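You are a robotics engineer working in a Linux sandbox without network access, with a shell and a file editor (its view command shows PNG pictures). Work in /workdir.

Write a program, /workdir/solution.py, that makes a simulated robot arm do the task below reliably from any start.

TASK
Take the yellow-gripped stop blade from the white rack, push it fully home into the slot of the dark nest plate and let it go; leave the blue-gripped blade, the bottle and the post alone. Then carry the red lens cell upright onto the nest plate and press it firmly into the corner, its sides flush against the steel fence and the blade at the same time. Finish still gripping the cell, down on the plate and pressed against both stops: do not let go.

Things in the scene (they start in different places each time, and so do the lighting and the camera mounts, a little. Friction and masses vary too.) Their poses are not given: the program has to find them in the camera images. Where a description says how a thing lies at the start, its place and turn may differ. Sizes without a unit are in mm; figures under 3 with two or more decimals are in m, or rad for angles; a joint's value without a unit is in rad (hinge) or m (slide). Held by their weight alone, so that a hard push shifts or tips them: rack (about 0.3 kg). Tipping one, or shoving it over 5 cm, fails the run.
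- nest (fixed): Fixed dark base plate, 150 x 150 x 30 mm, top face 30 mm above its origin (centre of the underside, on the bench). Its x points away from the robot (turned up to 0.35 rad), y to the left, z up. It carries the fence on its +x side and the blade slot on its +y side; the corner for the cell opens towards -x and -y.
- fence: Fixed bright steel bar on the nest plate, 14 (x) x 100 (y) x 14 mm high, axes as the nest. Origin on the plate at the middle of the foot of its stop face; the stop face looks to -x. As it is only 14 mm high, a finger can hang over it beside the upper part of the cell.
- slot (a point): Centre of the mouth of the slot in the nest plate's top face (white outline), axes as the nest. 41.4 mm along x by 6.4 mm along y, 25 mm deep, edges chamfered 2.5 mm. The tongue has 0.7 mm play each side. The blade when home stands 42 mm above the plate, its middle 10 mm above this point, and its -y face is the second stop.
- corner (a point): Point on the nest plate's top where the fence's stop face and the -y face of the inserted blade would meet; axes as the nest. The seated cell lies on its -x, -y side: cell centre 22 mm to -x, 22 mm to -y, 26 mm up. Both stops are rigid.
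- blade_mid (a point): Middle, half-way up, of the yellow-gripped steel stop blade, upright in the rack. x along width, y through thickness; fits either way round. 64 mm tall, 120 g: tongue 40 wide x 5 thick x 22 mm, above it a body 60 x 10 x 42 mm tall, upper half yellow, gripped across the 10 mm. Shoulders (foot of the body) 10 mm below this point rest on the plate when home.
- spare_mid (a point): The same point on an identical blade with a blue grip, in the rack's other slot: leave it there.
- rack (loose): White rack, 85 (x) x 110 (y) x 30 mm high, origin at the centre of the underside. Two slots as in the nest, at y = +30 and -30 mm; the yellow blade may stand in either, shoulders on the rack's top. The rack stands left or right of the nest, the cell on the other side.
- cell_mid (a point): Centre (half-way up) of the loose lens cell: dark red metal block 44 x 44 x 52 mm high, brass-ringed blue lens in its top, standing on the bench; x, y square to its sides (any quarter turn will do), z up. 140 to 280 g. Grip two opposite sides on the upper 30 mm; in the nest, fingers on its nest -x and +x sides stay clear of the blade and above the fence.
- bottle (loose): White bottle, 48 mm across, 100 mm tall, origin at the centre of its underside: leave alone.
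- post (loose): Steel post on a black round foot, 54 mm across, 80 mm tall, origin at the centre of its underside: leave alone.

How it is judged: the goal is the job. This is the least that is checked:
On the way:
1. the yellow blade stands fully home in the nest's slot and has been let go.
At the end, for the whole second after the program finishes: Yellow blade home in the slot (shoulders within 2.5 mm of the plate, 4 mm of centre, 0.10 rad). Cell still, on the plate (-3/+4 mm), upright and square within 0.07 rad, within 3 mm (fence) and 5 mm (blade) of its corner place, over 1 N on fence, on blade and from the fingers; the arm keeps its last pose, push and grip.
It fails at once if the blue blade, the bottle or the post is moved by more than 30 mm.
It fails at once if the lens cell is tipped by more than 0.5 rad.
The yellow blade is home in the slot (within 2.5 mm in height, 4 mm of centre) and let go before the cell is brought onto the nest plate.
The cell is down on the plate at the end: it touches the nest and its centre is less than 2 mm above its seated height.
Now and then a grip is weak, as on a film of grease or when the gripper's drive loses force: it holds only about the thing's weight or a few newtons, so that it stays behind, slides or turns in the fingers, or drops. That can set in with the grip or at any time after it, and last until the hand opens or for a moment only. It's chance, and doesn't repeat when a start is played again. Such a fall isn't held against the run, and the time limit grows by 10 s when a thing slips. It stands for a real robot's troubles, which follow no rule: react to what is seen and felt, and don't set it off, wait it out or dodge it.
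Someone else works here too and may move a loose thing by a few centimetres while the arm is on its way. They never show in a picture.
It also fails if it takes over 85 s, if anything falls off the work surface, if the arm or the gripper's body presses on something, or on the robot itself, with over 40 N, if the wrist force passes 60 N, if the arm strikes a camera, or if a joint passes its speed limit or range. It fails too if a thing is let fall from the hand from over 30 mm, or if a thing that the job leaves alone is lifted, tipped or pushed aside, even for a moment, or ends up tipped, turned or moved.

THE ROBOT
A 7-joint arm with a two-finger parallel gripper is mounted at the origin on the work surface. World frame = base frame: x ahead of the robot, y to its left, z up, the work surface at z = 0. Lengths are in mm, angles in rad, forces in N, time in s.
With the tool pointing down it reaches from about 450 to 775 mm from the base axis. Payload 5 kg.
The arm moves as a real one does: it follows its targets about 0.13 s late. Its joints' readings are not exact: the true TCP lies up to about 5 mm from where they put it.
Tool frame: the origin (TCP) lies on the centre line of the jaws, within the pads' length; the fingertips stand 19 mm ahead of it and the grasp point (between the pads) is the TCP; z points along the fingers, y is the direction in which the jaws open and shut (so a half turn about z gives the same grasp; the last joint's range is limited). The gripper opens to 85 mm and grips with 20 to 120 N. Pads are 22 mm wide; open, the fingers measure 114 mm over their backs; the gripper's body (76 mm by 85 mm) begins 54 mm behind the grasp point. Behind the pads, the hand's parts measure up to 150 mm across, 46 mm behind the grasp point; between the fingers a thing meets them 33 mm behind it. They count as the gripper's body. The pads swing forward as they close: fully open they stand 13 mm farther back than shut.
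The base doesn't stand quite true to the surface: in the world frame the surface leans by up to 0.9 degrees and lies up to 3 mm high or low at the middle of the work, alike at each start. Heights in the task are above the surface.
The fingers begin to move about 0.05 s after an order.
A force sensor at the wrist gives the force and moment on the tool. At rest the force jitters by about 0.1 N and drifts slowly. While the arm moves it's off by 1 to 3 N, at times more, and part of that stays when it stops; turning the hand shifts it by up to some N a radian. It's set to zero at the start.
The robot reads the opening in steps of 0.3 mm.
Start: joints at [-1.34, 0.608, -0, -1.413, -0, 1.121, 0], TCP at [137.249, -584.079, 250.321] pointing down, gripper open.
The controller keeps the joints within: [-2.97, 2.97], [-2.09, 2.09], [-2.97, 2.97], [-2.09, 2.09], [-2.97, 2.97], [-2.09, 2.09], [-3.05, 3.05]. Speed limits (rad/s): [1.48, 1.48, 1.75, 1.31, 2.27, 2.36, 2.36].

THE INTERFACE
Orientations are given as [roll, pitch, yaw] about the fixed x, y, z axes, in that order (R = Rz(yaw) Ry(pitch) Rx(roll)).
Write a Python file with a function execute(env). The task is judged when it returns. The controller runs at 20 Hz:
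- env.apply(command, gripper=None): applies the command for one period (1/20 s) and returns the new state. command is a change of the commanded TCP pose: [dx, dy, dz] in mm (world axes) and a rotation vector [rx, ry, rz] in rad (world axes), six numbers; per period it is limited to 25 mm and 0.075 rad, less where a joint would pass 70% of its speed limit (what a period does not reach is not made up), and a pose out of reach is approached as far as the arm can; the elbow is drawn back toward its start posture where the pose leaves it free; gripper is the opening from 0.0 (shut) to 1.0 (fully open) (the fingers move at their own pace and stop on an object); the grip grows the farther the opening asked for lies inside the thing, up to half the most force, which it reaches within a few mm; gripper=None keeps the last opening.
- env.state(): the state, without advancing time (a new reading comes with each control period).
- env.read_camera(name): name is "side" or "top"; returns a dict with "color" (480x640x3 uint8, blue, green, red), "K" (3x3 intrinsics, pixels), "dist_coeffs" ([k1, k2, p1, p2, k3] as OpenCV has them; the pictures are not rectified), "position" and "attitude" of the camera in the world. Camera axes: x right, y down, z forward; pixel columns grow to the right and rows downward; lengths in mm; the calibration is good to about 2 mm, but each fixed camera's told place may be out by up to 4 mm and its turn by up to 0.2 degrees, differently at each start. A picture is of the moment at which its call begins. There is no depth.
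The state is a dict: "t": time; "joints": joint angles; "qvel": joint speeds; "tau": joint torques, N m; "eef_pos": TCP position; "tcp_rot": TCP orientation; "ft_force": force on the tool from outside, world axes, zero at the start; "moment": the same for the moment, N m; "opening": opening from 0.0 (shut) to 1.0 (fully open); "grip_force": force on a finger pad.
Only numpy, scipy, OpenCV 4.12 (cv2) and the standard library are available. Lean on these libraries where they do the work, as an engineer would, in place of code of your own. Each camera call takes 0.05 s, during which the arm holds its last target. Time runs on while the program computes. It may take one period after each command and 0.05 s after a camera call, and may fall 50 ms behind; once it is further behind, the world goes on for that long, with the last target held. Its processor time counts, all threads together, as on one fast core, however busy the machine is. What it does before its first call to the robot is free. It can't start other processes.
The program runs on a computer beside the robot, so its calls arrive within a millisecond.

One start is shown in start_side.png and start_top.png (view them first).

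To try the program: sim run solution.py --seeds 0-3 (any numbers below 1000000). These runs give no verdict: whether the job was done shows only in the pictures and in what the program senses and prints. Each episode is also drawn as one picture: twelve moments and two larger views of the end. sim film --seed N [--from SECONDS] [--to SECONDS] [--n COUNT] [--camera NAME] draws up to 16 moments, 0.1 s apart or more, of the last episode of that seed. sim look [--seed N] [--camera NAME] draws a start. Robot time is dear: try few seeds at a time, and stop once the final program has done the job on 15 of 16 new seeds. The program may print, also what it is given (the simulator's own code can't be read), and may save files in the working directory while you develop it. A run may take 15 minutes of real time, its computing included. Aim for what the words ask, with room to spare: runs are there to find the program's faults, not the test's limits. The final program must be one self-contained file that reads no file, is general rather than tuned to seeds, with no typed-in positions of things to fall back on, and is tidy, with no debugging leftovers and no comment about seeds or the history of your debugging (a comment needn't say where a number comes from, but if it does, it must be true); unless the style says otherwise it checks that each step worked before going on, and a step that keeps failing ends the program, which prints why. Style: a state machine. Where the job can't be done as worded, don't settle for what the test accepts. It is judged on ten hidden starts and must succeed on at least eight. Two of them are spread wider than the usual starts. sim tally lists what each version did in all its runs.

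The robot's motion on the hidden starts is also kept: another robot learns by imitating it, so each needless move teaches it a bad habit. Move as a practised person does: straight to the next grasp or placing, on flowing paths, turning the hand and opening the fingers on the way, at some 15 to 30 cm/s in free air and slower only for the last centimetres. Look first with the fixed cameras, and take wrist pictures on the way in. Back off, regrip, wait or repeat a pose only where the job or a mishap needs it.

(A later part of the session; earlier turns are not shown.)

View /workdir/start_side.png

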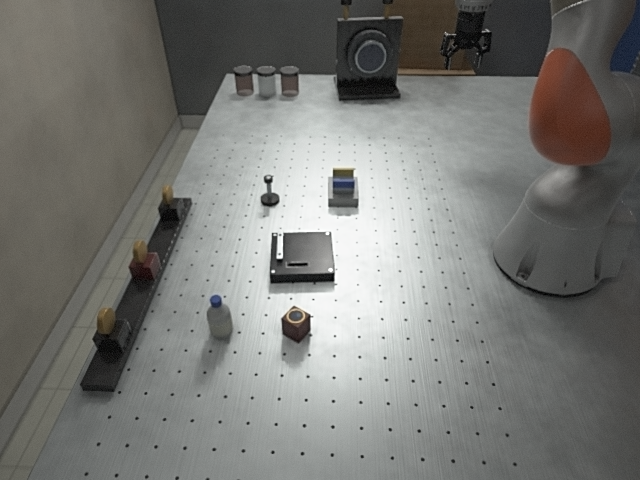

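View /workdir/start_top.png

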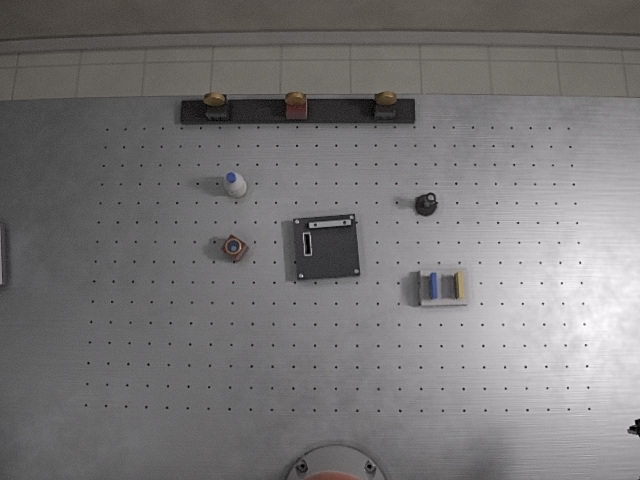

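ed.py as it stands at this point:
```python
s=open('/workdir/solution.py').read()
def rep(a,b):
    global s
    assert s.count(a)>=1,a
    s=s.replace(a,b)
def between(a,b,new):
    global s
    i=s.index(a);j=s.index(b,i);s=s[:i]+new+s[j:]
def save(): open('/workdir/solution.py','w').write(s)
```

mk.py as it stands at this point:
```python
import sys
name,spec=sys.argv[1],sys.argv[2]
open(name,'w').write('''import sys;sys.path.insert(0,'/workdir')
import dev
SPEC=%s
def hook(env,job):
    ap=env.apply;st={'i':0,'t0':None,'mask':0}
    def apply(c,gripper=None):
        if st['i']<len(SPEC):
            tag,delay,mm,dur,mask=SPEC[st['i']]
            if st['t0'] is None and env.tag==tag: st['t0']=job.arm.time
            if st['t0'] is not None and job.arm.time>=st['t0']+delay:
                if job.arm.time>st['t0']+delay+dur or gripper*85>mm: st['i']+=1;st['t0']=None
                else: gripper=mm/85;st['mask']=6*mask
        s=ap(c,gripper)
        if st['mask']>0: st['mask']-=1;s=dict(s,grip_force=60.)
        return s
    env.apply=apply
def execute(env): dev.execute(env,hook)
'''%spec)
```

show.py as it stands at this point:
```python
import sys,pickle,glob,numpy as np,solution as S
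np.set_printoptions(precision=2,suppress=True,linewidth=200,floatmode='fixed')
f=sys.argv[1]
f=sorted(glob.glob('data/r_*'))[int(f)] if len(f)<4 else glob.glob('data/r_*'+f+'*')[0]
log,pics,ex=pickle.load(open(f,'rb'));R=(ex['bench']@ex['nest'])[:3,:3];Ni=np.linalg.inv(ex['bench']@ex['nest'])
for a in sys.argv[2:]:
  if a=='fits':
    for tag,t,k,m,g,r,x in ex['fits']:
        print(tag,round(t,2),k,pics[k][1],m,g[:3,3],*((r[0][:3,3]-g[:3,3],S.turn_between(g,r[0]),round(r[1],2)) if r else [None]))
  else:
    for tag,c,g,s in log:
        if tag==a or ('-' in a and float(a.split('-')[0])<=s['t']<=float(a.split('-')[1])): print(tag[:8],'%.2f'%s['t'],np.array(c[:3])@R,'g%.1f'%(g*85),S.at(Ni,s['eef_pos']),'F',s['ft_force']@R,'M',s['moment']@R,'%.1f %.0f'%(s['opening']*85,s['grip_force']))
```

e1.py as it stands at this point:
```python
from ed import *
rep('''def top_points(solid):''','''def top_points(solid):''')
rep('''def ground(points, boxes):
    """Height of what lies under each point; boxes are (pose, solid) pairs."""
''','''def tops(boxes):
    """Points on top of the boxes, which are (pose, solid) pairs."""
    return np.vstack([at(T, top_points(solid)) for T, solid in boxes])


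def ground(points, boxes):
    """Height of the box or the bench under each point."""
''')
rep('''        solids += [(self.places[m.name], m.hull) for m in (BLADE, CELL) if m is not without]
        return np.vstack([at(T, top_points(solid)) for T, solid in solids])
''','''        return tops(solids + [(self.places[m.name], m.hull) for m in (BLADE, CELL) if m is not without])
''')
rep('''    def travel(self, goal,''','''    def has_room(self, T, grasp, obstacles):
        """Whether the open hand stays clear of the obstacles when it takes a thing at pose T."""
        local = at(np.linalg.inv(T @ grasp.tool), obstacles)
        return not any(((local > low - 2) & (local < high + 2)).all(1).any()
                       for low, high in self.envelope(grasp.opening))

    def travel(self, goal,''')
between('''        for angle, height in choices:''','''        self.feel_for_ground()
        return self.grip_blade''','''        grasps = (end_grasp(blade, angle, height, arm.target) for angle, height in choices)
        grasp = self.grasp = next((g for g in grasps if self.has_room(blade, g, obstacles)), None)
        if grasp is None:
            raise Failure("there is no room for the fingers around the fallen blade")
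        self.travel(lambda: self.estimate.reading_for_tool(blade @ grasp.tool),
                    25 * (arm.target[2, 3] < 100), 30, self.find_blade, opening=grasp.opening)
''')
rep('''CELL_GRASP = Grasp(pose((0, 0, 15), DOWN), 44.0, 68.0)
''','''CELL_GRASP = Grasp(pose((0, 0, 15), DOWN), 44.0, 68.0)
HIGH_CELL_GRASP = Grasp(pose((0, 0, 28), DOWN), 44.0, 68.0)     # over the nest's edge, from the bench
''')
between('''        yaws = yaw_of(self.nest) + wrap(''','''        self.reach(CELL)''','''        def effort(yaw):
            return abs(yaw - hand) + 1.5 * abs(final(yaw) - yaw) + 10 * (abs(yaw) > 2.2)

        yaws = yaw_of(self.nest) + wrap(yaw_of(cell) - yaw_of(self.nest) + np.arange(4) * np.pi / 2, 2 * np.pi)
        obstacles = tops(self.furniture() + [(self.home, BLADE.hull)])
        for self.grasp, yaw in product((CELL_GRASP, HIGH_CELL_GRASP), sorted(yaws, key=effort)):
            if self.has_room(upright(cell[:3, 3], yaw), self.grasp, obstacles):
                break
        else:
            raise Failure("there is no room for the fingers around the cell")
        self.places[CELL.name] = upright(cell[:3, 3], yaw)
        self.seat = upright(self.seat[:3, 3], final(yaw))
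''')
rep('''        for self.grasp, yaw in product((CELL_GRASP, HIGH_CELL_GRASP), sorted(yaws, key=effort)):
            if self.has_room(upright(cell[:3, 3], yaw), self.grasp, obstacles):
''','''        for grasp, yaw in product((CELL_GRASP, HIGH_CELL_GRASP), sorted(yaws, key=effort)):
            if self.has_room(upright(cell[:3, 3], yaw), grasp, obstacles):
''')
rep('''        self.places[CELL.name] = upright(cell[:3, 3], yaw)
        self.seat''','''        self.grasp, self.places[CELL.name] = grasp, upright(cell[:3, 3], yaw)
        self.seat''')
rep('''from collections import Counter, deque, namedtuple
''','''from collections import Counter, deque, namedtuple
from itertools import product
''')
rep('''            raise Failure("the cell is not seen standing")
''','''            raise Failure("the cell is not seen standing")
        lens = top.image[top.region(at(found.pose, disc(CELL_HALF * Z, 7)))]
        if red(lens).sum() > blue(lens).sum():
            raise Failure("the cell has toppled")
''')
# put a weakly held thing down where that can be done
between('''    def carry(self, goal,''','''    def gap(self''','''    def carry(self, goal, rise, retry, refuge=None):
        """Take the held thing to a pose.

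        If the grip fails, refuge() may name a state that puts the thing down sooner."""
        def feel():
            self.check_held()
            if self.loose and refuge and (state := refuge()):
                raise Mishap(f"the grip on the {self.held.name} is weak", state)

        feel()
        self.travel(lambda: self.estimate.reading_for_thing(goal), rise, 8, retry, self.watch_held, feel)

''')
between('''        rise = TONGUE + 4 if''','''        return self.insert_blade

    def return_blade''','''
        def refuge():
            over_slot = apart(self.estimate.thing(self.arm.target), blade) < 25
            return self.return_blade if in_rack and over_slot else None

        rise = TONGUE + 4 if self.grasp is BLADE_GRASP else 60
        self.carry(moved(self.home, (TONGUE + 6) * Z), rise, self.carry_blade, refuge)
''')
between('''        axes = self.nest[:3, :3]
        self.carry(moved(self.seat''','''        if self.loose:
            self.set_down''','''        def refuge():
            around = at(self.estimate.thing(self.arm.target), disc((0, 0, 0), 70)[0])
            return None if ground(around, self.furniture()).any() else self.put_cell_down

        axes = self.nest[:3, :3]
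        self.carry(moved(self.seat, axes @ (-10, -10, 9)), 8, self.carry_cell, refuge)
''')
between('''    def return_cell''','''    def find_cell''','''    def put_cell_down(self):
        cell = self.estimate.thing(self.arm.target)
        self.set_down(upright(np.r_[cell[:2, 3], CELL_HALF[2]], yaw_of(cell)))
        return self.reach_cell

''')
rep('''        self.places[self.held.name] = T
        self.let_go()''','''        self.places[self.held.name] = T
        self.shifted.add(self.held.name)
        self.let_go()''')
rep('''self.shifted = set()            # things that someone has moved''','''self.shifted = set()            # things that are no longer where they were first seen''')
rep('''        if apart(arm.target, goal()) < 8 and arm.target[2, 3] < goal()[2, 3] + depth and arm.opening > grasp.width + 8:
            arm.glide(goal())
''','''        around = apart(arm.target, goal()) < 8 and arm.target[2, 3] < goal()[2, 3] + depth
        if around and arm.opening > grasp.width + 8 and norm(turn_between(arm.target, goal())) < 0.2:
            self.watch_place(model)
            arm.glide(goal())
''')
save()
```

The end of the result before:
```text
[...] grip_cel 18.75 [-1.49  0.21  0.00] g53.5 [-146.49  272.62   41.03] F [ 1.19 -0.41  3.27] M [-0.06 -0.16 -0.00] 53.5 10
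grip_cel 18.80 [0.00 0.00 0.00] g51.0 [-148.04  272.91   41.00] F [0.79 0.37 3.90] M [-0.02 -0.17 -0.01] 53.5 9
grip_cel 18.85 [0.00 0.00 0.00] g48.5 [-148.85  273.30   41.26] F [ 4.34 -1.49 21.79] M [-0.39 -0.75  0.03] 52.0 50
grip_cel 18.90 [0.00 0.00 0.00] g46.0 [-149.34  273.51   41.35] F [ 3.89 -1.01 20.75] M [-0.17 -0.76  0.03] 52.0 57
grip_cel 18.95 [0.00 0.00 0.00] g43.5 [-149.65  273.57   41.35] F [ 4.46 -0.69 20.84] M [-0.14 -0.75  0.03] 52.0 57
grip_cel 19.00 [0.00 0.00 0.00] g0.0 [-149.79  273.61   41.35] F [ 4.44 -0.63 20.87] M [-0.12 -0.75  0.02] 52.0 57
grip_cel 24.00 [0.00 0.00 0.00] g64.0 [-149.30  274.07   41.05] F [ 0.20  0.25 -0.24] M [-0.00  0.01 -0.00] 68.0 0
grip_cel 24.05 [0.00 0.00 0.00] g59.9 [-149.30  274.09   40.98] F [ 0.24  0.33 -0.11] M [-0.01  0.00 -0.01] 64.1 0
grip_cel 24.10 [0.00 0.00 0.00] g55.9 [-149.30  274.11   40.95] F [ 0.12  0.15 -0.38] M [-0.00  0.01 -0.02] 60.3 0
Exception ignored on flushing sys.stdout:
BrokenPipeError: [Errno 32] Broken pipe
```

```bash
cd /workdir && cat > e1.py <<'E'
from ed import *
between('''        def refuge():
            around = at(''','''        self.carry(moved(self.seat''','''        axes, obstacles = self.nest[:3, :3], self.obstacles(without=CELL)

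        def refuge():
            cell = self.estimate.thing(self.arm.target)
            room = norm(obstacles[:, :2] - cell[:2, 3], axis=1).min()
            return self.put_cell_down if room > 70 else None

''')
save()
E
python3 e1.py
python3 mk.py inj3.py "[('carry_cell',0.7,43.6,9,0),('seat_cell',0.9,43.6,9,0)]"
python3 mk.py inj4.py "[('carry_cell',0.0,44.4,9,1)]"
sim run inj3.py --seeds 7; sim run inj4.py --seeds 5
```

```text
seed 7: ran (27.17 s, 0.17 s of it while the program computed)
  peaks (forces smoothed over 0.04 s; joint_speed as a share of its limit): {'wrist_N': 33.18, 'joint_speed': 0.42}
  printed:
    13.4 s, carry_cell: the grip on the cell is weak
    22.0 s, seat_cell: the cell gives way in the fingers
    survey@0.0 reach_blade@0.1 grip_blade@3.2 carry_blade@4.1 insert_blade@6.1 reach_cell@8.8 grip_cell@11.7 carry_cell@12.4 put_cell_down@13.4 reach_cell@17.2 grip_cell@17.4 carry_cell@18.0 seat_cell@21.0 regrip_cell@22.0 reach_cell@22.2 grip_cell@22.6 seat_cell@23.3
    est [ 0.09  0.03 -0.02 -2.42 -2.44 -0.12 -0.03  0.   15.2 ]
    after [12.55 12.61  7.9 ] [12.61 12.99  7.95] [12.65 12.74  8.3 ] [12.57 12.91  8.07] grip 61 cell-seat [ 0.85  0.23 -0.22]
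    REC /workdir/data/r_1799223407891564208.pkl
seed 7 drawn, picture: /workdir/pics/film_43_7.png
1 run
seed 5: ran (23.95 s, 0.15 s of it while the program computed)
  peaks (forces smoothed over 0.04 s; joint_speed as a share of its limit): {'wrist_N': 35.87, 'joint_speed': 0.53}
  printed:
    12.7 s, carry_cell: the grip on the cell is weak
    HIGH 20.4 survey@0.0 reach_blade@0.1 grip_blade@4.4 carry_blade@5.2 insert_blade@6.8 reach_cell@9.1 grip_cell@11.4 carry_cell@12.2 put_cell_down@12.7 reach_cell@15.5 grip_cell@16.8 carry_cell@17.6 seat_cell@19.8
    REC /workdir/data/r_1799223431722552957.pkl
    survey@0.0 reach_blade@0.1 grip_blade@4.4 carry_blade@5.2 insert_blade@6.8 reach_cell@9.1 grip_cell@11.4 carry_cell@12.2 put_cell_down@12.7 reach_cell@15.5 grip_cell@16.8 carry_cell@17.6 seat_cell@19.8
    est [-0.81 -0.11 -0.22 -2.64 -2.79 -0.09  0.1   0.01 15.22]
    after [12.19 12.97  8.31] [11.95 12.9   7.93] [11.93 12.92  8.11] [11.92 12.81  8.49] grip 61 cell-seat [-0.93 -1.64  0.26]
    REC /workdir/data/r_1799223433835297461.pkl
seed 5 drawn, picture: /workdir/pics/film_44_5.png
1 run
```

```bash
cd /workdir && python3 show.py 3433835 12.1-16.9 | cut -c1-150 | awk 'NR<16||NR%3==0'; python3 show.py 3433835 fits | grep cell; python3 show.py 3433835 19.0-21.2|cut -c1-150
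```

```bash
cd /workdir && python3 show.py 3407891 13.0-17.4 | cut -c1-150 | awk 'NR%3==0';  python3 show.py 3407891 21.0-27.4 | cut -c1-150 | awk 'NR%2==0'
```

```text
grip_cel 12.10 [0.00 0.00 0.00] g0.0 [  25.13 -240.65   41.29] F [-0.16  0.10  2.25] M [ 0.10  0.02 -0.00] 43.8 15
grip_cel 12.15 [0.00 0.00 0.00] g0.0 [  25.22 -240.71   41.43] F [-0.24 -0.47  5.46] M [-0.01 -0.00 -0.01] 43.2 61
carry_ce 12.20 [-0.00 -0.00  1.31] g44.4 [  25.21 -240.71   41.45] F [ 0.67 -0.54  3.04] M [ 0.01 -0.12 -0.01] 43.2 61
carry_ce 12.25 [0.00 0.00 2.24] g44.4 [  25.07 -240.64   41.71] F [ 0.30 -0.23 -0.72] M [-0.02 -0.01 -0.02] 44.3 0
carry_ce 12.30 [0.00 0.00 4.33] g44.4 [  24.99 -240.60   42.77] F [-0.52 -0.13 -1.11] M [-0.02  0.01 -0.01] 44.3 0
carry_ce 12.35 [-0.00  0.00  6.13] g44.4 [  24.95 -240.58   45.05] F [-0.07  0.13 -1.40] M [-0.01  0.01  0.00] 44.3 0
carry_ce 12.40 [-0.06  1.50 12.34] g44.4 [  24.91 -240.53   48.98] F [ 0.63 -0.95 -2.09] M [-0.05 -0.02 -0.02] 44.3 0
carry_ce 12.50 [-0.24  6.33 12.96] g44.4 [  25.10 -239.61   61.74] F [ 0.30 -2.07 -1.25] M [-0.15  0.02 -0.00] 44.3 0
carry_ce 12.55 [-0.15  3.97  4.33] g44.4 [  24.81 -237.57   68.51] F [-0.38 -1.98 -1.24] M [-0.12  0.05  0.01] 44.3 0
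carry_ce 12.60 [-0.10  2.73  2.30] g44.4 [  24.85 -234.23   75.70] F [ 0.22 -0.07  1.79] M [-0.02 -0.02 -0.02] 44.3 0
carry_ce 12.65 [-0.05  1.26  0.93] g44.4 [  24.91 -230.75   81.14] F [0.49 0.05 1.40] M [ 0.02 -0.01 -0.02] 44.3 0
put_cell 12.70 [0.00 0.00 0.00] g44.4 [  24.84 -228.02   84.60] F [0.09 0.87 1.08] M [ 0.03  0.01 -0.01] 44.3 0
put_cell 12.75 [0.00 0.00 0.00] g44.4 [  24.80 -226.33   86.51] F [-0.02  0.75  0.65] M [0.03 0.03 0.00] 44.3 0
put_cell 12.80 [0.00 0.00 0.00] g44.4 [  24.68 -225.46   87.38] F [0.08 0.03 0.87] M [0.02 0.01 0.01] 44.3 0
put_cell 12.90 [ 0.00 -0.01 -1.48] g44.4 [  24.51 -225.05   87.92] F [-0.12 -0.10  0.48] M [-0.00 -0.01 -0.00] 44.3 0
put_cell 13.05 [0.00 0.00 0.00] g44.4 [  24.52 -224.89   84.73] F [-0.07 -0.04 -0.67] M [-0.01 -0.00 -0.00] 44.3 0
put_cell 13.20 [0.00 0.00 0.00] g44.4 [  24.43 -224.85   82.62] F [ 0.22 -0.29 -0.59] M [-0.03 -0.01 -0.02] 44.3 0
put_cell 13.35 [-0.00 -0.00 -0.22] g44.4 [  24.47 -224.87   82.21] F [ 0.33 -0.36 -0.21] M [-0.05 -0.02 -0.03] 44.3 0
put_cell 13.50 [-0.00 -0.00 -0.22] g44.4 [  24.48 -224.87   81.58] F [ 0.15 -0.56 -0.27] M [-0.03 -0.00 -0.01] 44.3 0
put_cell 13.65 [-0.00 -0.00 -0.22] g44.4 [  24.47 -224.87   80.91] F [ 0.21 -0.45 -0.14] M [-0.03 -0.01 -0.01] 44.3 0
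put_cell 13.80 [-0.00 -0.00 -0.22] g44.4 [  24.47 -224.87   80.23] F [ 0.31 -0.26 -0.22] M [-0.03 -0.02 -0.02] 44.3 0
put_cell 13.95 [-0.00 -0.00 -0.22] g44.4 [  24.48 -224.86   79.57] F [ 0.34 -0.42  0.16] M [-0.02 -0.01 -0.02] 44.3 0
put_cell 14.10 [-0.00 -0.00 -0.22] g44.4 [  24.47 -224.87   78.88] F [-0.02 -0.21  0.16] M [-0.02 -0.01 -0.00] 44.3 0
put_cell 14.25 [-0.00 -0.00 -0.22] g44.4 [  24.47 -224.86   78.21] F [ 0.45 -0.30  0.09] M [-0.00 -0.01 -0.01] 44.3 0
put_cell 14.40 [-0.00 -0.00 -0.22] g44.4 [  24.48 -224.86   77.54] F [ 0.34 -0.22  0.20] M [-0.02 -0.00 -0.01] 44.3 0
put_cell 14.55 [-0.00 -0.00 -0.22] g44.4 [  24.47 -224.86   76.85] F [-0.03 -0.31  0.21] M [-0.02  0.01 -0.00] 44.3 0
put_cell 14.70 [-0.00 -0.00 -0.22] g44.4 [  24.47 -224.87   76.19] F [ 0.01 -0.36 -0.16] M [-0.03  0.01 -0.00] 44.3 0
put_cell 14.85 [-0.00 -0.00 -0.22] g44.4 [  24.47 -224.86   75.50] F [-0.15 -0.29  0.38] M [0.01 0.01 0.01] 44.3 0
put_cell 15.00 [-0.00 -0.00 -0.22] g44.4 [  24.47 -224.86   74.83] F [-0.12 -0.45  0.62] M [-0.00  0.02 -0.00] 44.3 0
put_cell 15.15 [-0.00 -0.00 -0.22] g44.4 [  24.47 -224.86   74.16] F [-0.18 -0.27  0.30] M [-0.02  0.00 -0.00] 44.3 0
put_cell 15.30 [-0.00 -0.00 -0.22] g44.4 [  24.47 -224.87   73.49] F [-0.41 -0.41  0.15] M [-0.01  0.00  0.00] 44.3 0
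put_cell 15.45 [0.00 0.00 0.00] g58.0 [  24.46 -224.87   72.88] F [ 0.00 -0.22 -0.09] M [-0.02  0.01 -0.01] 50.3 0
reach_ce 15.60 [-0.00 -0.00  2.25] g58.0 [  24.42 -224.84   73.14] F [-0.06  0.17 -1.07] M [-0.01  0.01 -0.01] 57.9 0
reach_ce 15.75 [-0.00 -0.00  8.25] g58.0 [  24.34 -224.82   80.20] F [-0.25 -0.07 -1.84] M [-0.00 -0.00 -0.01] 57.9 0
reach_ce 15.95 [ 0.27 -1.46  0.43] g68.0 [  24.63 -225.36   99.71] F [-0.48  0.23  0.90] M [ 0.01 -0.00 -0.00] 67.7 0
reach_ce 16.10 [ 0.89 -4.22 -6.98] g68.0 [  25.81 -229.82  102.42] F [0.05 0.54 2.64] M [ 0.03  0.01 -0.01] 68.0 0
reach_ce 16.30 [ 0.01  0.05 -5.50] g68.0 [  27.55 -239.56   80.91] F [ 0.79 -1.00  0.86] M [-0.03 -0.01 -0.01] 68.0 0
reach_ce 16.45 [-0.01  0.08 -5.50] g68.0 [  27.76 -240.39   63.77] F [ 0.86 -0.19  0.19] M [ 0.00 -0.02 -0.02] 68.0 0
reach_ce 16.60 [-0.00  0.02 -1.27] g68.0 [  27.67 -240.24   48.44] F [ 0.52  0.36 -1.82] M [ 0.02 -0.02 -0.01] 68.0 0
reach_ce 16.75 [0.00 0.00 0.00] g68.0 [  27.60 -240.14   42.13] F [-0.22 -0.62  0.07] M [-0.02 -0.01 -0.00] 68.0 0
grip_cel 16.90 [0.00 0.00 0.00] g58.2 [  27.69 -240.16   41.34] F [-0.29 -0.74  0.55] M [0.00 0.00 0.01] 63.6 0
survey 0.1 1 side cell [ 538.63 -291.07   26.00] [-0.32  1.74  0.00] [0.00 0.00 0.56] 0.98
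survey 0.1 1 side cell [ 538.63 -291.07   26.00] [-0.33  1.74  0.00] [ 0.00  0.00 -0.23] 0.98
reach_cell 9.65 14 top cell [ 538.30 -289.33   26.00] [0.00 0.03 0.00] [ 0.00  0.00 -0.01] 0.98
reach_cell 9.9 15 side cell [ 538.30 -289.33   26.00] [ 2.34 -1.45  0.00] [0.00 0.00 0.11] 0.97
reach_cell 10.2 16 side cell [ 538.30 -289.33   26.00] [ 1.89 -0.02  0.00] [0.00 0.00 0.10] 0.97
reach_cell 10.5 17 side cell [ 538.30 -289.33   26.00] [ 0.59 -0.99  0.00] [ 0.00  0.00 -0.04] 0.97
reach_cell 10.8 18 side cell [ 538.30 -289.33   26.00] [ 0.82 -1.61  0.00] [ 0.00  0.00 -0.03] 0.97
carry_cell 12.4 19 side cell [ 538.03 -289.09   33.55] [ 1.57  2.89 -4.29] [0.00 0.00 0.00] 0.98
put_cell_down 12.8 20 side cell [ 540.09 -274.23   65.90] [  1.10  12.91 -20.07] [0.00 0.00 0.00] 0.96
reach_cell 15.75 21 side cell [ 539.96 -273.59   26.00] [  0.91 -15.91   0.00] [ 0.00  0.00 -0.04] 0.97
reach_cell 16.15 22 side cell [ 540.87 -289.50   26.00] [0.15 0.45 0.00] [0.00 0.00 0.02] 0.97
carry_cell 17.8 23 side cell [ 541.14 -288.69   33.44] [ 0.19  0.16 -0.23] [0.00 0.00 0.00] 0.99
carry_cell 18.1 24 side cell [ 543.84 -266.12   74.22] [ 0.38 -0.04  0.09] [0.00 0.00 0.00] 1.0
carry_cell 18.4 25 side cell [ 551.33 -194.06   84.77] [ 0.84  0.16 -0.18] [0.00 0.00 0.00] 0.99
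carry_cell 18.7 26 side cell [ 558.76 -121.46   84.92] [ 1.35  0.14 -0.08] [0.00 0.00 0.00] 0.99
carry_cell 18.95 27 side cell [564.88 -61.87  81.91] [ 1.26  0.20 -0.14] [0.00 0.00 0.00] 0.99
carry_ce 19.05 [-0.07  1.47 -6.11] g0.0 [16.62  4.47 93.42] F [-0.20  2.29 -0.60] M [ 0.13 -0.00 -0.00] 43.2 61
carry_ce 19.10 [ 0.00  0.00 -3.26] g0.0 [16.51  7.84 90.73] F [ 0.58  1.14 -1.20] M [ 0.08 -0.02 -0.02] 43.2 61
carry_ce 19.15 [-0.00 -0.00 -1.31] g0.0 [16.35  9.71 87.29] F [-0.06  0.84 -2.09] M [ 0.06  0.00 -0.00] 43.2 61
carry_ce 19.20 [ 0.00 -0.00 -0.52] g0.0 [16.18 10.54 84.37] F [ 0.36  0.48 -2.09] M [ 0.03 -0.01 -0.01] 43.2 61
carry_ce 19.25 [0.00 0.00 0.00] g0.0 [16.09 10.95 82.44] F [ 0.39 -0.04 -1.79] M [ 0.02 -0.03 -0.01] 43.2 61
carry_ce 19.30 [ 0.36  0.36 -0.36] g0.0 [16.09 11.16 81.38] F [ 0.67 -0.18 -1.72] M [-0.01 -0.04 -0.03] 43.2 61
carry_ce 19.35 [ 0.92  0.93 -0.93] g0.0 [16.24 11.35 80.76] F [ 0.69 -0.07 -1.35] M [-0.02 -0.03 -0.02] 43.2 61
carry_ce 19.40 [ 1.26  1.27 -1.27] g0.0 [16.67 11.78 80.14] F [ 0.15 -0.58 -0.67] M [-0.03 -0.03 -0.03] 43.2 61
carry_ce 19.45 [ 1.38  1.39 -1.38] g0.0 [17.46 12.55 79.30] F [ 0.33 -0.57 -0.53] M [-0.04 -0.04 -0.03] 43.2 61
carry_ce 19.50 [ 1.26  1.27 -1.27] g0.0 [18.50 13.60 78.21] F [ 0.34 -0.53 -1.63] M [-0.03 -0.03 -0.02] 43.2 61
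carry_ce 19.55 [ 0.92  0.93 -0.93] g0.0 [19.66 14.84 77.00] F [ 1.07 -0.02 -1.31] M [ 0.00 -0.06 -0.03] 43.2 61
carry_ce 19.60 [ 0.36  0.36 -0.36] g0.0 [20.77 15.96 75.86] F [ 0.86  0.29 -1.79] M [ 0.01 -0.04 -0.01] 43.2 61
carry_ce 19.65 [0.00 0.00 0.00] g0.0 [21.62 16.81 74.98] F [ 0.88  0.66 -1.69] M [ 0.03 -0.07 -0.03] 43.2 61
carry_ce 19.70 [0.00 0.00 0.00] g0.0 [22.11 17.36 74.44] F [ 0.78  0.37 -1.58] M [ 0.03 -0.06 -0.01] 43.2 61
carry_ce 19.75 [0.00 0.00 0.00] g0.0 [22.38 17.62 74.18] F [ 1.09  0.04 -0.99] M [ 0.02 -0.07 -0.02] 43.2 61
carry_ce 19.80 [0.00 0.00 0.00] g0.0 [22.51 17.73 74.06] F [ 1.01  0.08 -0.74] M [-0.02 -0.06 -0.02] 43.2 61
seat_cel 19.85 [ 0.35  0.35 -0.35] g0.0 [22.58 17.78 74.01] F [ 0.54 -0.26 -1.03] M [-0.03 -0.05 -0.01] 43.2 61
seat_cel 19.90 [ 0.35  0.35 -0.35] g0.0 [22.72 17.91 73.89] F [ 0.49 -0.38 -1.06] M [-0.04 -0.03 -0.01] 43.2 61
seat_cel 19.95 [ 0.35  0.35 -0.35] g0.0 [22.95 18.12 73.66] F [ 0.72 -0.64 -1.17] M [-0.03 -0.04 -0.04] 43.2 61
seat_cel 20.00 [ 0.35  0.35 -0.35] g0.0 [23.24 18.42 73.36] F [ 0.69 -0.40 -1.00] M [-0.04 -0.04 -0.02] 43.2 61
seat_cel 20.05 [ 0.35  0.35 -0.35] g0.0 [23.57 18.75 73.04] F [ 0.18 -0.46 -1.18] M [-0.04 -0.03 -0.01] 43.2 61
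seat_cel 20.10 [ 0.35  0.35 -0.35] g0.0 [23.90 19.08 72.70] F [ 0.01 -1.50 -1.10] M [-0.33  0.02 -0.00] 43.2 61
seat_cel 20.15 [ 0.35  0.35 -0.35] g0.0 [24.24 19.30 72.36] F [-0.04 -3.34 -0.49] M [-0.77  0.04 -0.01] 43.2 61
seat_cel 20.20 [ 0.35  0.35 -0.35] g0.0 [24.58 19.49 72.01] F [-0.24 -5.61  0.15] M [-1.28  0.09 -0.01] 43.2 61
seat_cel 20.25 [ 0.35 -0.95 -0.35] g0.0 [24.89 19.63 71.66] F [-2.78 -7.60  1.46] M [-1.77  0.69 -0.08] 43.2 61
seat_cel 20.30 [ 0.35 -0.03 -0.35] g0.0 [25.00 19.56 71.25] F [-5.32 -5.99  1.16] M [-1.36  1.20 -0.13] 43.2 61
seat_cel 20.35 [ 0.35 -0.02 -0.35] g0.0 [25.09 19.36 70.95] F [-12.80  -7.32  18.44] M [-1.30  2.71 -0.10] 43.2 63
seat_cel 20.40 [ 0.35 -0.03  0.68] g0.0 [25.19 19.27 70.84] F [-19.73  -6.57  32.01] M [-1.07  4.12 -0.14] 43.2 64
seat_cel 20.45 [-1.59 -0.02  0.10] g0.0 [25.24 19.26 70.89] F [-21.11  -5.71  29.06] M [-0.94  4.47 -0.20] 43.2 64
seat_cel 20.50 [-0.10 -0.01  0.10] g0.0 [25.15 19.26 70.94] F [-13.16  -5.18  16.99] M [-0.83  2.83 -0.20] 43.2 62
seat_cel 20.55 [-0.02  0.19  0.09] g0.0 [25.04 19.26 70.97] F [-7.85 -4.40  9.18] M [-0.70  1.68 -0.20] 43.2 61
seat_cel 20.60 [0.08 0.21 0.03] g0.0 [24.98 19.31 71.02] F [-4.97 -4.63  5.25] M [-0.84  1.11 -0.19] 43.2 61
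seat_cel 20.65 [ 0.14  0.21 -0.01] g0.0 [24.97 19.39 71.06] F [-3.94 -5.88  3.80] M [-1.14  0.93 -0.21] 43.2 61
seat_cel 20.70 [ 0.16  0.17 -0.02] g0.0 [24.97 19.46 71.09] F [-4.44 -7.40  4.28] M [-1.47  1.05 -0.20] 43.2 61
seat_cel 20.75 [ 0.15  0.14 -0.01] g0.0 [24.98 19.51 71.10] F [-6.09 -9.21  6.36] M [-1.83  1.38 -0.20] 43.2 61
seat_cel 20.80 [0.12 0.09 0.00] g0.0 [25.02 19.55 71.10] F [ -7.90 -10.34   8.52] M [-2.11  1.72 -0.19] 43.2 61
seat_cel 20.85 [0.08 0.06 0.02] g0.0 [25.05 19.60 71.11] F [ -9.09 -11.46  10.42] M [-2.32  2.02 -0.20] 43.2 61
seat_cel 20.90 [0.06 0.03 0.04] g0.0 [25.08 19.62 71.11] F [-10.25 -12.14  11.11] M [-2.46  2.23 -0.21] 43.2 61
seat_cel 20.95 [0.04 0.02 0.04] g0.0 [25.11 19.65 71.12] F [-10.75 -12.52  11.43] M [-2.55  2.39 -0.22] 43.2 61
seat_cel 21.00 [0.03 0.01 0.04] g0.0 [25.12 19.66 71.13] F [-11.15 -12.74  11.01] M [-2.58  2.45 -0.22] 43.2 61
seat_cel 21.05 [0.02 0.00 0.04] g0.0 [25.13 19.67 71.14] F [-11.26 -12.79  10.53] M [-2.57  2.47 -0.25] 43.2 61
seat_cel 21.10 [0.02 0.00 0.04] g0.0 [25.14 19.69 71.16] F [-11.11 -12.78   9.63] M [-2.61  2.45 -0.24] 43.2 61
seat_cel 21.15 [0.02 0.00 0.03] g0.0 [25.16 19.70 71.19] F [-10.86 -12.73   8.87] M [-2.57  2.45 -0.24] 43.2 61
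seat_cel 21.20 [0.02 0.00 0.02] g0.0 [25.16 19.71 71.20] F [-10.58 -12.79   7.98] M [-2.59  2.42 -0.24] 43.2 61
```

```text
carry_ce 13.18 [ 9.05 -9.89  1.58] g43.6 [-288.09  342.63  131.53] F [-1.56  0.95 -0.94] M [0.11 0.09 0.01] 42.9 61
carry_ce 13.32 [ 3.19 -3.49 -0.00] g43.6 [-260.64  312.90  139.07] F [ 2.65 -3.68 -2.73] M [-0.17 -0.14  0.02] 43.8 11
put_cell 13.47 [0.00 0.00 0.00] g43.6 [-246.94  297.33  140.06] F [ 0.67 -1.52 -2.25] M [-0.09 -0.06  0.00] 43.8 11
put_cell 13.68 [ 0.00  0.00 -0.32] g43.6 [-245.02  295.05  140.15] F [-0.67 -0.51 -1.91] M [0.00 0.01 0.01] 43.8 11
put_cell 13.82 [ 0.00  0.00 -2.02] g43.6 [-244.90  294.97  138.84] F [-0.74 -0.17 -1.45] M [0.01 0.02 0.00] 43.8 11
put_cell 13.97 [ 0.00  0.00 -3.31] g43.6 [-244.89  294.97  133.42] F [-0.47  0.10 -2.03] M [0.01 0.01 0.00] 43.8 11
put_cell 14.12 [ 0.00  0.00 -4.19] g43.6 [-244.88  294.97  124.10] F [-1.27 -0.10 -1.79] M [-0.00  0.03  0.01] 43.8 11
put_cell 14.28 [ 0.00  0.00 -4.67] g43.6 [-244.88  294.97  111.98] F [-1.32 -0.28 -1.41] M [0.01 0.03 0.01] 43.8 11
put_cell 14.43 [ 0.00  0.00 -4.73] g43.6 [-244.88  294.98   98.28] F [-0.72 -0.04 -2.38] M [0.01 0.02 0.01] 43.8 11
put_cell 14.57 [ 0.00  0.00 -4.39] g43.6 [-244.89  294.97   84.23] F [-0.89 -0.09 -2.46] M [-0.01  0.03  0.02] 43.8 11
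put_cell 14.72 [ 0.00  0.00 -3.65] g43.6 [-244.90  294.95   71.05] F [-0.97 -0.54 -1.97] M [-0.00  0.03  0.01] 43.8 11
put_cell 14.88 [ 0.00  0.00 -2.49] g43.6 [-244.92  294.92   59.92] F [-0.55 -0.26 -1.89] M [0.00 0.02 0.01] 43.8 11
put_cell 15.03 [ 0.00  0.00 -0.93] g43.6 [-244.95  294.90   52.12] F [-0.96 -0.23 -2.51] M [0.01 0.03 0.01] 43.8 11
put_cell 15.18 [0.00 0.00 0.00] g43.6 [-244.96  294.90   48.72] F [-0.71 -0.08 -2.62] M [-0.00  0.03  0.01] 43.8 11
put_cell 15.32 [-0.00  0.00 -0.23] g43.6 [-244.91  294.92   48.15] F [-0.42 -0.52 -1.87] M [0.00 0.02 0.01] 43.8 11
put_cell 15.47 [-0.00  0.00 -0.23] g43.6 [-244.91  294.93   47.58] F [-0.81 -0.36 -2.26] M [-0.00  0.02  0.02] 43.8 11
put_cell 15.62 [-0.00  0.00 -0.23] g43.6 [-244.91  294.93   46.90] F [-0.70 -0.66 -1.92] M [0.00 0.02 0.02] 43.8 11
put_cell 15.78 [-0.00  0.00 -0.23] g43.6 [-244.92  294.92   46.23] F [-0.68 -0.27 -2.12] M [0.01 0.03 0.01] 43.8 11
put_cell 15.93 [-0.00  0.00 -0.23] g43.6 [-244.91  294.93   45.55] F [-1.21  0.14 -1.95] M [ 0.01  0.04 -0.00] 43.8 11
put_cell 16.07 [-0.00  0.00 -0.23] g43.6 [-244.91  294.92   44.88] F [-0.99 -0.43 -1.67] M [-0.00  0.04  0.03] 43.8 11
put_cell 16.23 [-0.00  0.00 -0.23] g43.6 [-244.92  294.93   44.20] F [-0.99 -0.26 -2.21] M [0.01 0.03 0.01] 43.8 11
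put_cell 16.38 [-0.00  0.00 -0.23] g43.6 [-244.92  294.92   43.53] F [-0.87 -0.21 -1.74] M [0.01 0.03 0.01] 43.8 11
put_cell 16.52 [-0.00  0.00 -0.23] g43.6 [-244.91  294.92   42.85] F [-0.52 -0.14 -1.95] M [0.01 0.02 0.01] 43.8 11
put_cell 16.68 [-0.00  0.00 -0.23] g43.6 [-244.91  294.93   42.18] F [-0.57 -0.14 -2.05] M [0.00 0.02 0.00] 43.8 11
put_cell 16.82 [-0.00  0.00 -0.23] g43.6 [-244.91  294.92   41.51] F [-0.46 -0.30 -2.25] M [0.00 0.02 0.02] 43.8 11
put_cell 16.98 [-0.00  0.00 -0.23] g43.6 [-244.91  294.93   40.83] F [-2.07 -1.00  4.71] M [-0.06  0.19 -0.00] 43.8 12
put_cell 17.12 [0.00 0.00 0.00] g58.0 [-244.84  295.01   40.81] F [-1.70 -1.36  6.09] M [-0.23  0.17 -0.00] 43.8 12
reach_ce 17.32 [-0.09 -0.46  0.15] g58.0 [-244.87  294.96   40.76] F [-0.53 -0.39 -0.10] M [0.01 0.03 0.01] 57.9 0
seat_cel 21.07 [ 0.35  0.35 -0.35] g0.0 [21.45 17.35 73.75] F [-1.23 -0.56 -1.93] M [-0.01  0.03  0.02] 43.2 61
seat_cel 21.18 [ 0.35  0.35 -0.35] g0.0 [21.84 17.69 73.42] F [-0.99 -0.70 -1.63] M [-0.01  0.03  0.01] 43.2 61
seat_cel 21.27 [ 0.35  0.35 -0.35] g0.0 [22.46 18.31 72.80] F [-1.01 -0.76 -1.97] M [-0.00  0.04  0.01] 43.2 61
seat_cel 21.38 [ 0.35  0.35 -0.35] g0.0 [23.14 19.00 72.11] F [-0.92 -0.41 -2.04] M [-0.04  0.02  0.02] 43.2 61
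seat_cel 21.48 [0.35 0.35 0.66] g0.0 [24.02 19.66 71.76] F [-3.54 -1.93 13.70] M [-0.42  0.35 -0.01] 43.2 63
seat_cel 21.57 [0.35 0.35 0.05] g0.0 [24.77 20.31 71.83] F [-1.79 -1.58  5.03] M [-0.35  0.10 -0.00] 43.2 62
seat_cel 21.68 [0.35 0.35 0.01] g0.0 [25.32 20.85 71.88] F [-2.30 -5.28  3.83] M [-1.12  0.31  0.02] 43.2 62
seat_cel 21.77 [0.35 0.35 0.05] g0.0 [25.64 21.11 71.89] F [ -9.98 -10.62  10.89] M [-2.21  1.95 -0.13] 43.2 62
seat_cel 21.88 [0.35 0.35 0.10] g0.0 [25.86 21.36 71.94] F [-16.87 -15.55  16.83] M [-3.25  3.47 -0.28] 43.2 62
seat_cel 21.98 [-1.83  0.35  0.10] g43.6 [26.04 21.64 72.01] F [-21.49 -20.16  19.45] M [-4.26  4.55 -0.38] 43.2 63
regrip_c 22.07 [0.00 0.00 0.00] g58.0 [25.94 22.94 72.16] F [-7.43 -9.75  6.63] M [-2.11  1.43  0.16] 43.8 13
regrip_c 22.18 [0.00 0.00 0.00] g58.0 [26.09 24.24 72.36] F [-0.97 -0.35 -0.30] M [-0.02  0.03  0.01] 56.8 0
reach_ce 22.32 [-0.05 -1.87 -0.44] g58.0 [25.98 24.05 72.32] F [-0.81 -0.32  0.11] M [0.03 0.02 0.02] 57.9 0
reach_ce 22.43 [-0.02 -0.85 -0.20] g58.0 [25.90 21.99 71.81] F [-0.13 -0.57  0.41] M [-0.00  0.02  0.01] 57.9 0
reach_ce 22.52 [0.00 0.00 0.00] g58.0 [25.83 19.74 71.29] F [-0.88 -0.99  0.01] M [-0.02  0.02  0.01] 57.9 0
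grip_cel 22.62 [0.00 0.00 0.00] g56.9 [25.80 19.10 71.14] F [-0.86 -0.16  0.08] M [-0.00  0.02  0.01] 57.9 0
grip_cel 22.73 [0.00 0.00 0.00] g54.8 [25.80 19.01 71.11] F [-0.61 -0.06 -0.00] M [0.01 0.02 0.00] 55.9 0
grip_cel 22.82 [0.00 0.00 0.00] g52.4 [25.80 18.95 71.10] F [-0.70 -0.02  0.14] M [ 0.01  0.01 -0.00] 53.5 0
grip_cel 22.93 [0.00 0.00 0.00] g50.0 [25.80 18.95 71.10] F [-0.54  0.16 -0.12] M [ 0.01  0.02 -0.01] 51.1 0
grip_cel 23.02 [0.00 0.00 0.00] g47.6 [25.80 18.96 71.10] F [-0.72  0.04 -0.13] M [0.02 0.02 0.01] 48.8 0
grip_cel 23.12 [0.00 0.00 0.00] g45.2 [25.80 18.95 71.10] F [-0.70 -0.07  0.06] M [0.01 0.02 0.00] 46.4 0
grip_cel 23.23 [0.00 0.00 0.00] g42.8 [25.64 18.94 71.09] F [-3.60 -0.19  3.32] M [-0.04  0.57  0.06] 44.0 2
grip_cel 23.32 [0.00 0.00 0.00] g0.0 [25.62 18.97 71.33] F [-6.70 -0.87 10.84] M [-0.11  1.20  0.15] 43.2 60
seat_cel 23.43 [0.35 0.35 0.05] g0.0 [25.62 19.01 71.34] F [-9.44 -2.69 11.90] M [-0.47  1.74  0.13] 43.2 60
seat_cel 23.52 [-1.03  0.35  0.08] g0.0 [25.74 19.20 71.36] F [-13.75  -5.94  14.26] M [-1.12  2.77  0.13] 43.2 60
seat_cel 23.62 [-0.04  0.35  0.04] g0.0 [25.65 19.94 71.40] F [-5.80 -2.65  3.99] M [-0.49  1.11  0.06] 43.2 60
seat_cel 23.73 [ 0.01  0.35 -0.02] g0.0 [25.58 20.66 71.44] F [-2.85 -5.84  2.05] M [-1.18  0.54  0.10] 43.2 60
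seat_cel 23.82 [ 0.02 -0.03 -0.01] g0.0 [25.57 20.71 71.45] F [-2.54 -5.26  1.20] M [-1.13  0.48  0.13] 43.2 60
seat_cel 23.93 [ 0.22  0.22 -0.05] g0.0 [25.58 20.64 71.42] F [-4.53 -4.80  3.29] M [-0.90  0.89  0.14] 43.2 60
seat_cel 24.02 [ 0.13  0.18 -0.00] g0.0 [25.66 20.71 71.40] F [-9.93 -7.85 10.16] M [-1.50  1.94  0.18] 43.2 61
seat_cel 24.12 [0.04 0.09 0.04] g0.0 [25.75 20.79 71.42] F [-13.11 -10.44  13.73] M [-2.07  2.65  0.19] 43.2 62
seat_cel 24.23 [0.00 0.04 0.06] g0.0 [25.78 20.87 71.45] F [-13.83 -11.71  13.71] M [-2.38  2.85  0.20] 43.2 62
seat_cel 24.32 [0.00 0.03 0.04] g0.0 [25.79 20.92 71.48] F [-13.36 -12.18  11.52] M [-2.52  2.76  0.22] 43.2 62
seat_cel 24.43 [0.01 0.02 0.03] g0.0 [25.79 20.97 71.51] F [-13.04 -12.41   9.44] M [-2.60  2.64  0.23] 43.2 61
seat_cel 24.52 [0.02 0.01 0.01] g0.0 [25.80 21.00 71.54] F [-12.44 -12.68   8.39] M [-2.64  2.58  0.22] 43.2 61
seat_cel 24.62 [0.02 0.01 0.01] g0.0 [25.81 21.02 71.55] F [-12.62 -12.71   8.21] M [-2.69  2.63  0.21] 43.2 61
seat_cel 24.73 [0.02 0.01 0.01] g0.0 [25.81 21.01 71.55] F [-13.05 -12.86   8.11] M [-2.71  2.71  0.21] 43.2 61
after 24.82 [0.00 0.00 0.00] g0.0 [25.82 21.02 71.55] F [-13.21 -12.78   8.18] M [-2.73  2.76  0.20] 43.2 61
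after 24.93 [0.00 0.00 0.00] g0.0 [25.83 21.03 71.56] F [-13.12 -13.11   8.11] M [-2.73  2.75  0.21] 43.2 61
after 25.02 [0.00 0.00 0.00] g0.0 [25.82 21.03 71.55] F [-13.20 -12.91   8.24] M [-2.74  2.76  0.21] 43.2 61
after 25.12 [0.00 0.00 0.00] g0.0 [25.82 21.03 71.56] F [-13.33 -13.07   8.03] M [-2.73  2.76  0.21] 43.2 61
after 25.23 [0.00 0.00 0.00] g0.0 [25.82 21.02 71.55] F [-13.20 -12.82   8.15] M [-2.73  2.76  0.22] 43.2 61
after 25.32 [0.00 0.00 0.00] g0.0 [25.83 21.03 71.56] F [-13.22 -12.91   8.09] M [-2.73  2.76  0.22] 43.2 61
after 25.43 [0.00 0.00 0.00] g0.0 [25.82 21.03 71.55] F [-13.20 -12.82   8.16] M [-2.73  2.77  0.21] 43.2 61
after 25.52 [0.00 0.00 0.00] g0.0 [25.82 21.03 71.55] F [-13.15 -12.91   8.17] M [-2.72  2.76  0.21] 43.2 61
after 25.62 [0.00 0.00 0.00] g0.0 [25.83 21.02 71.56] F [-13.16 -12.75   8.22] M [-2.73  2.77  0.22] 43.2 61
after 25.73 [0.00 0.00 0.00] g0.0 [25.82 21.03 71.56] F [-13.22 -12.99   8.14] M [-2.72  2.77  0.22] 43.2 61
after 25.82 [0.00 0.00 0.00] g0.0 [25.82 21.03 71.55] F [-13.29 -12.99   8.15] M [-2.73  2.76  0.20] 43.2 61
```

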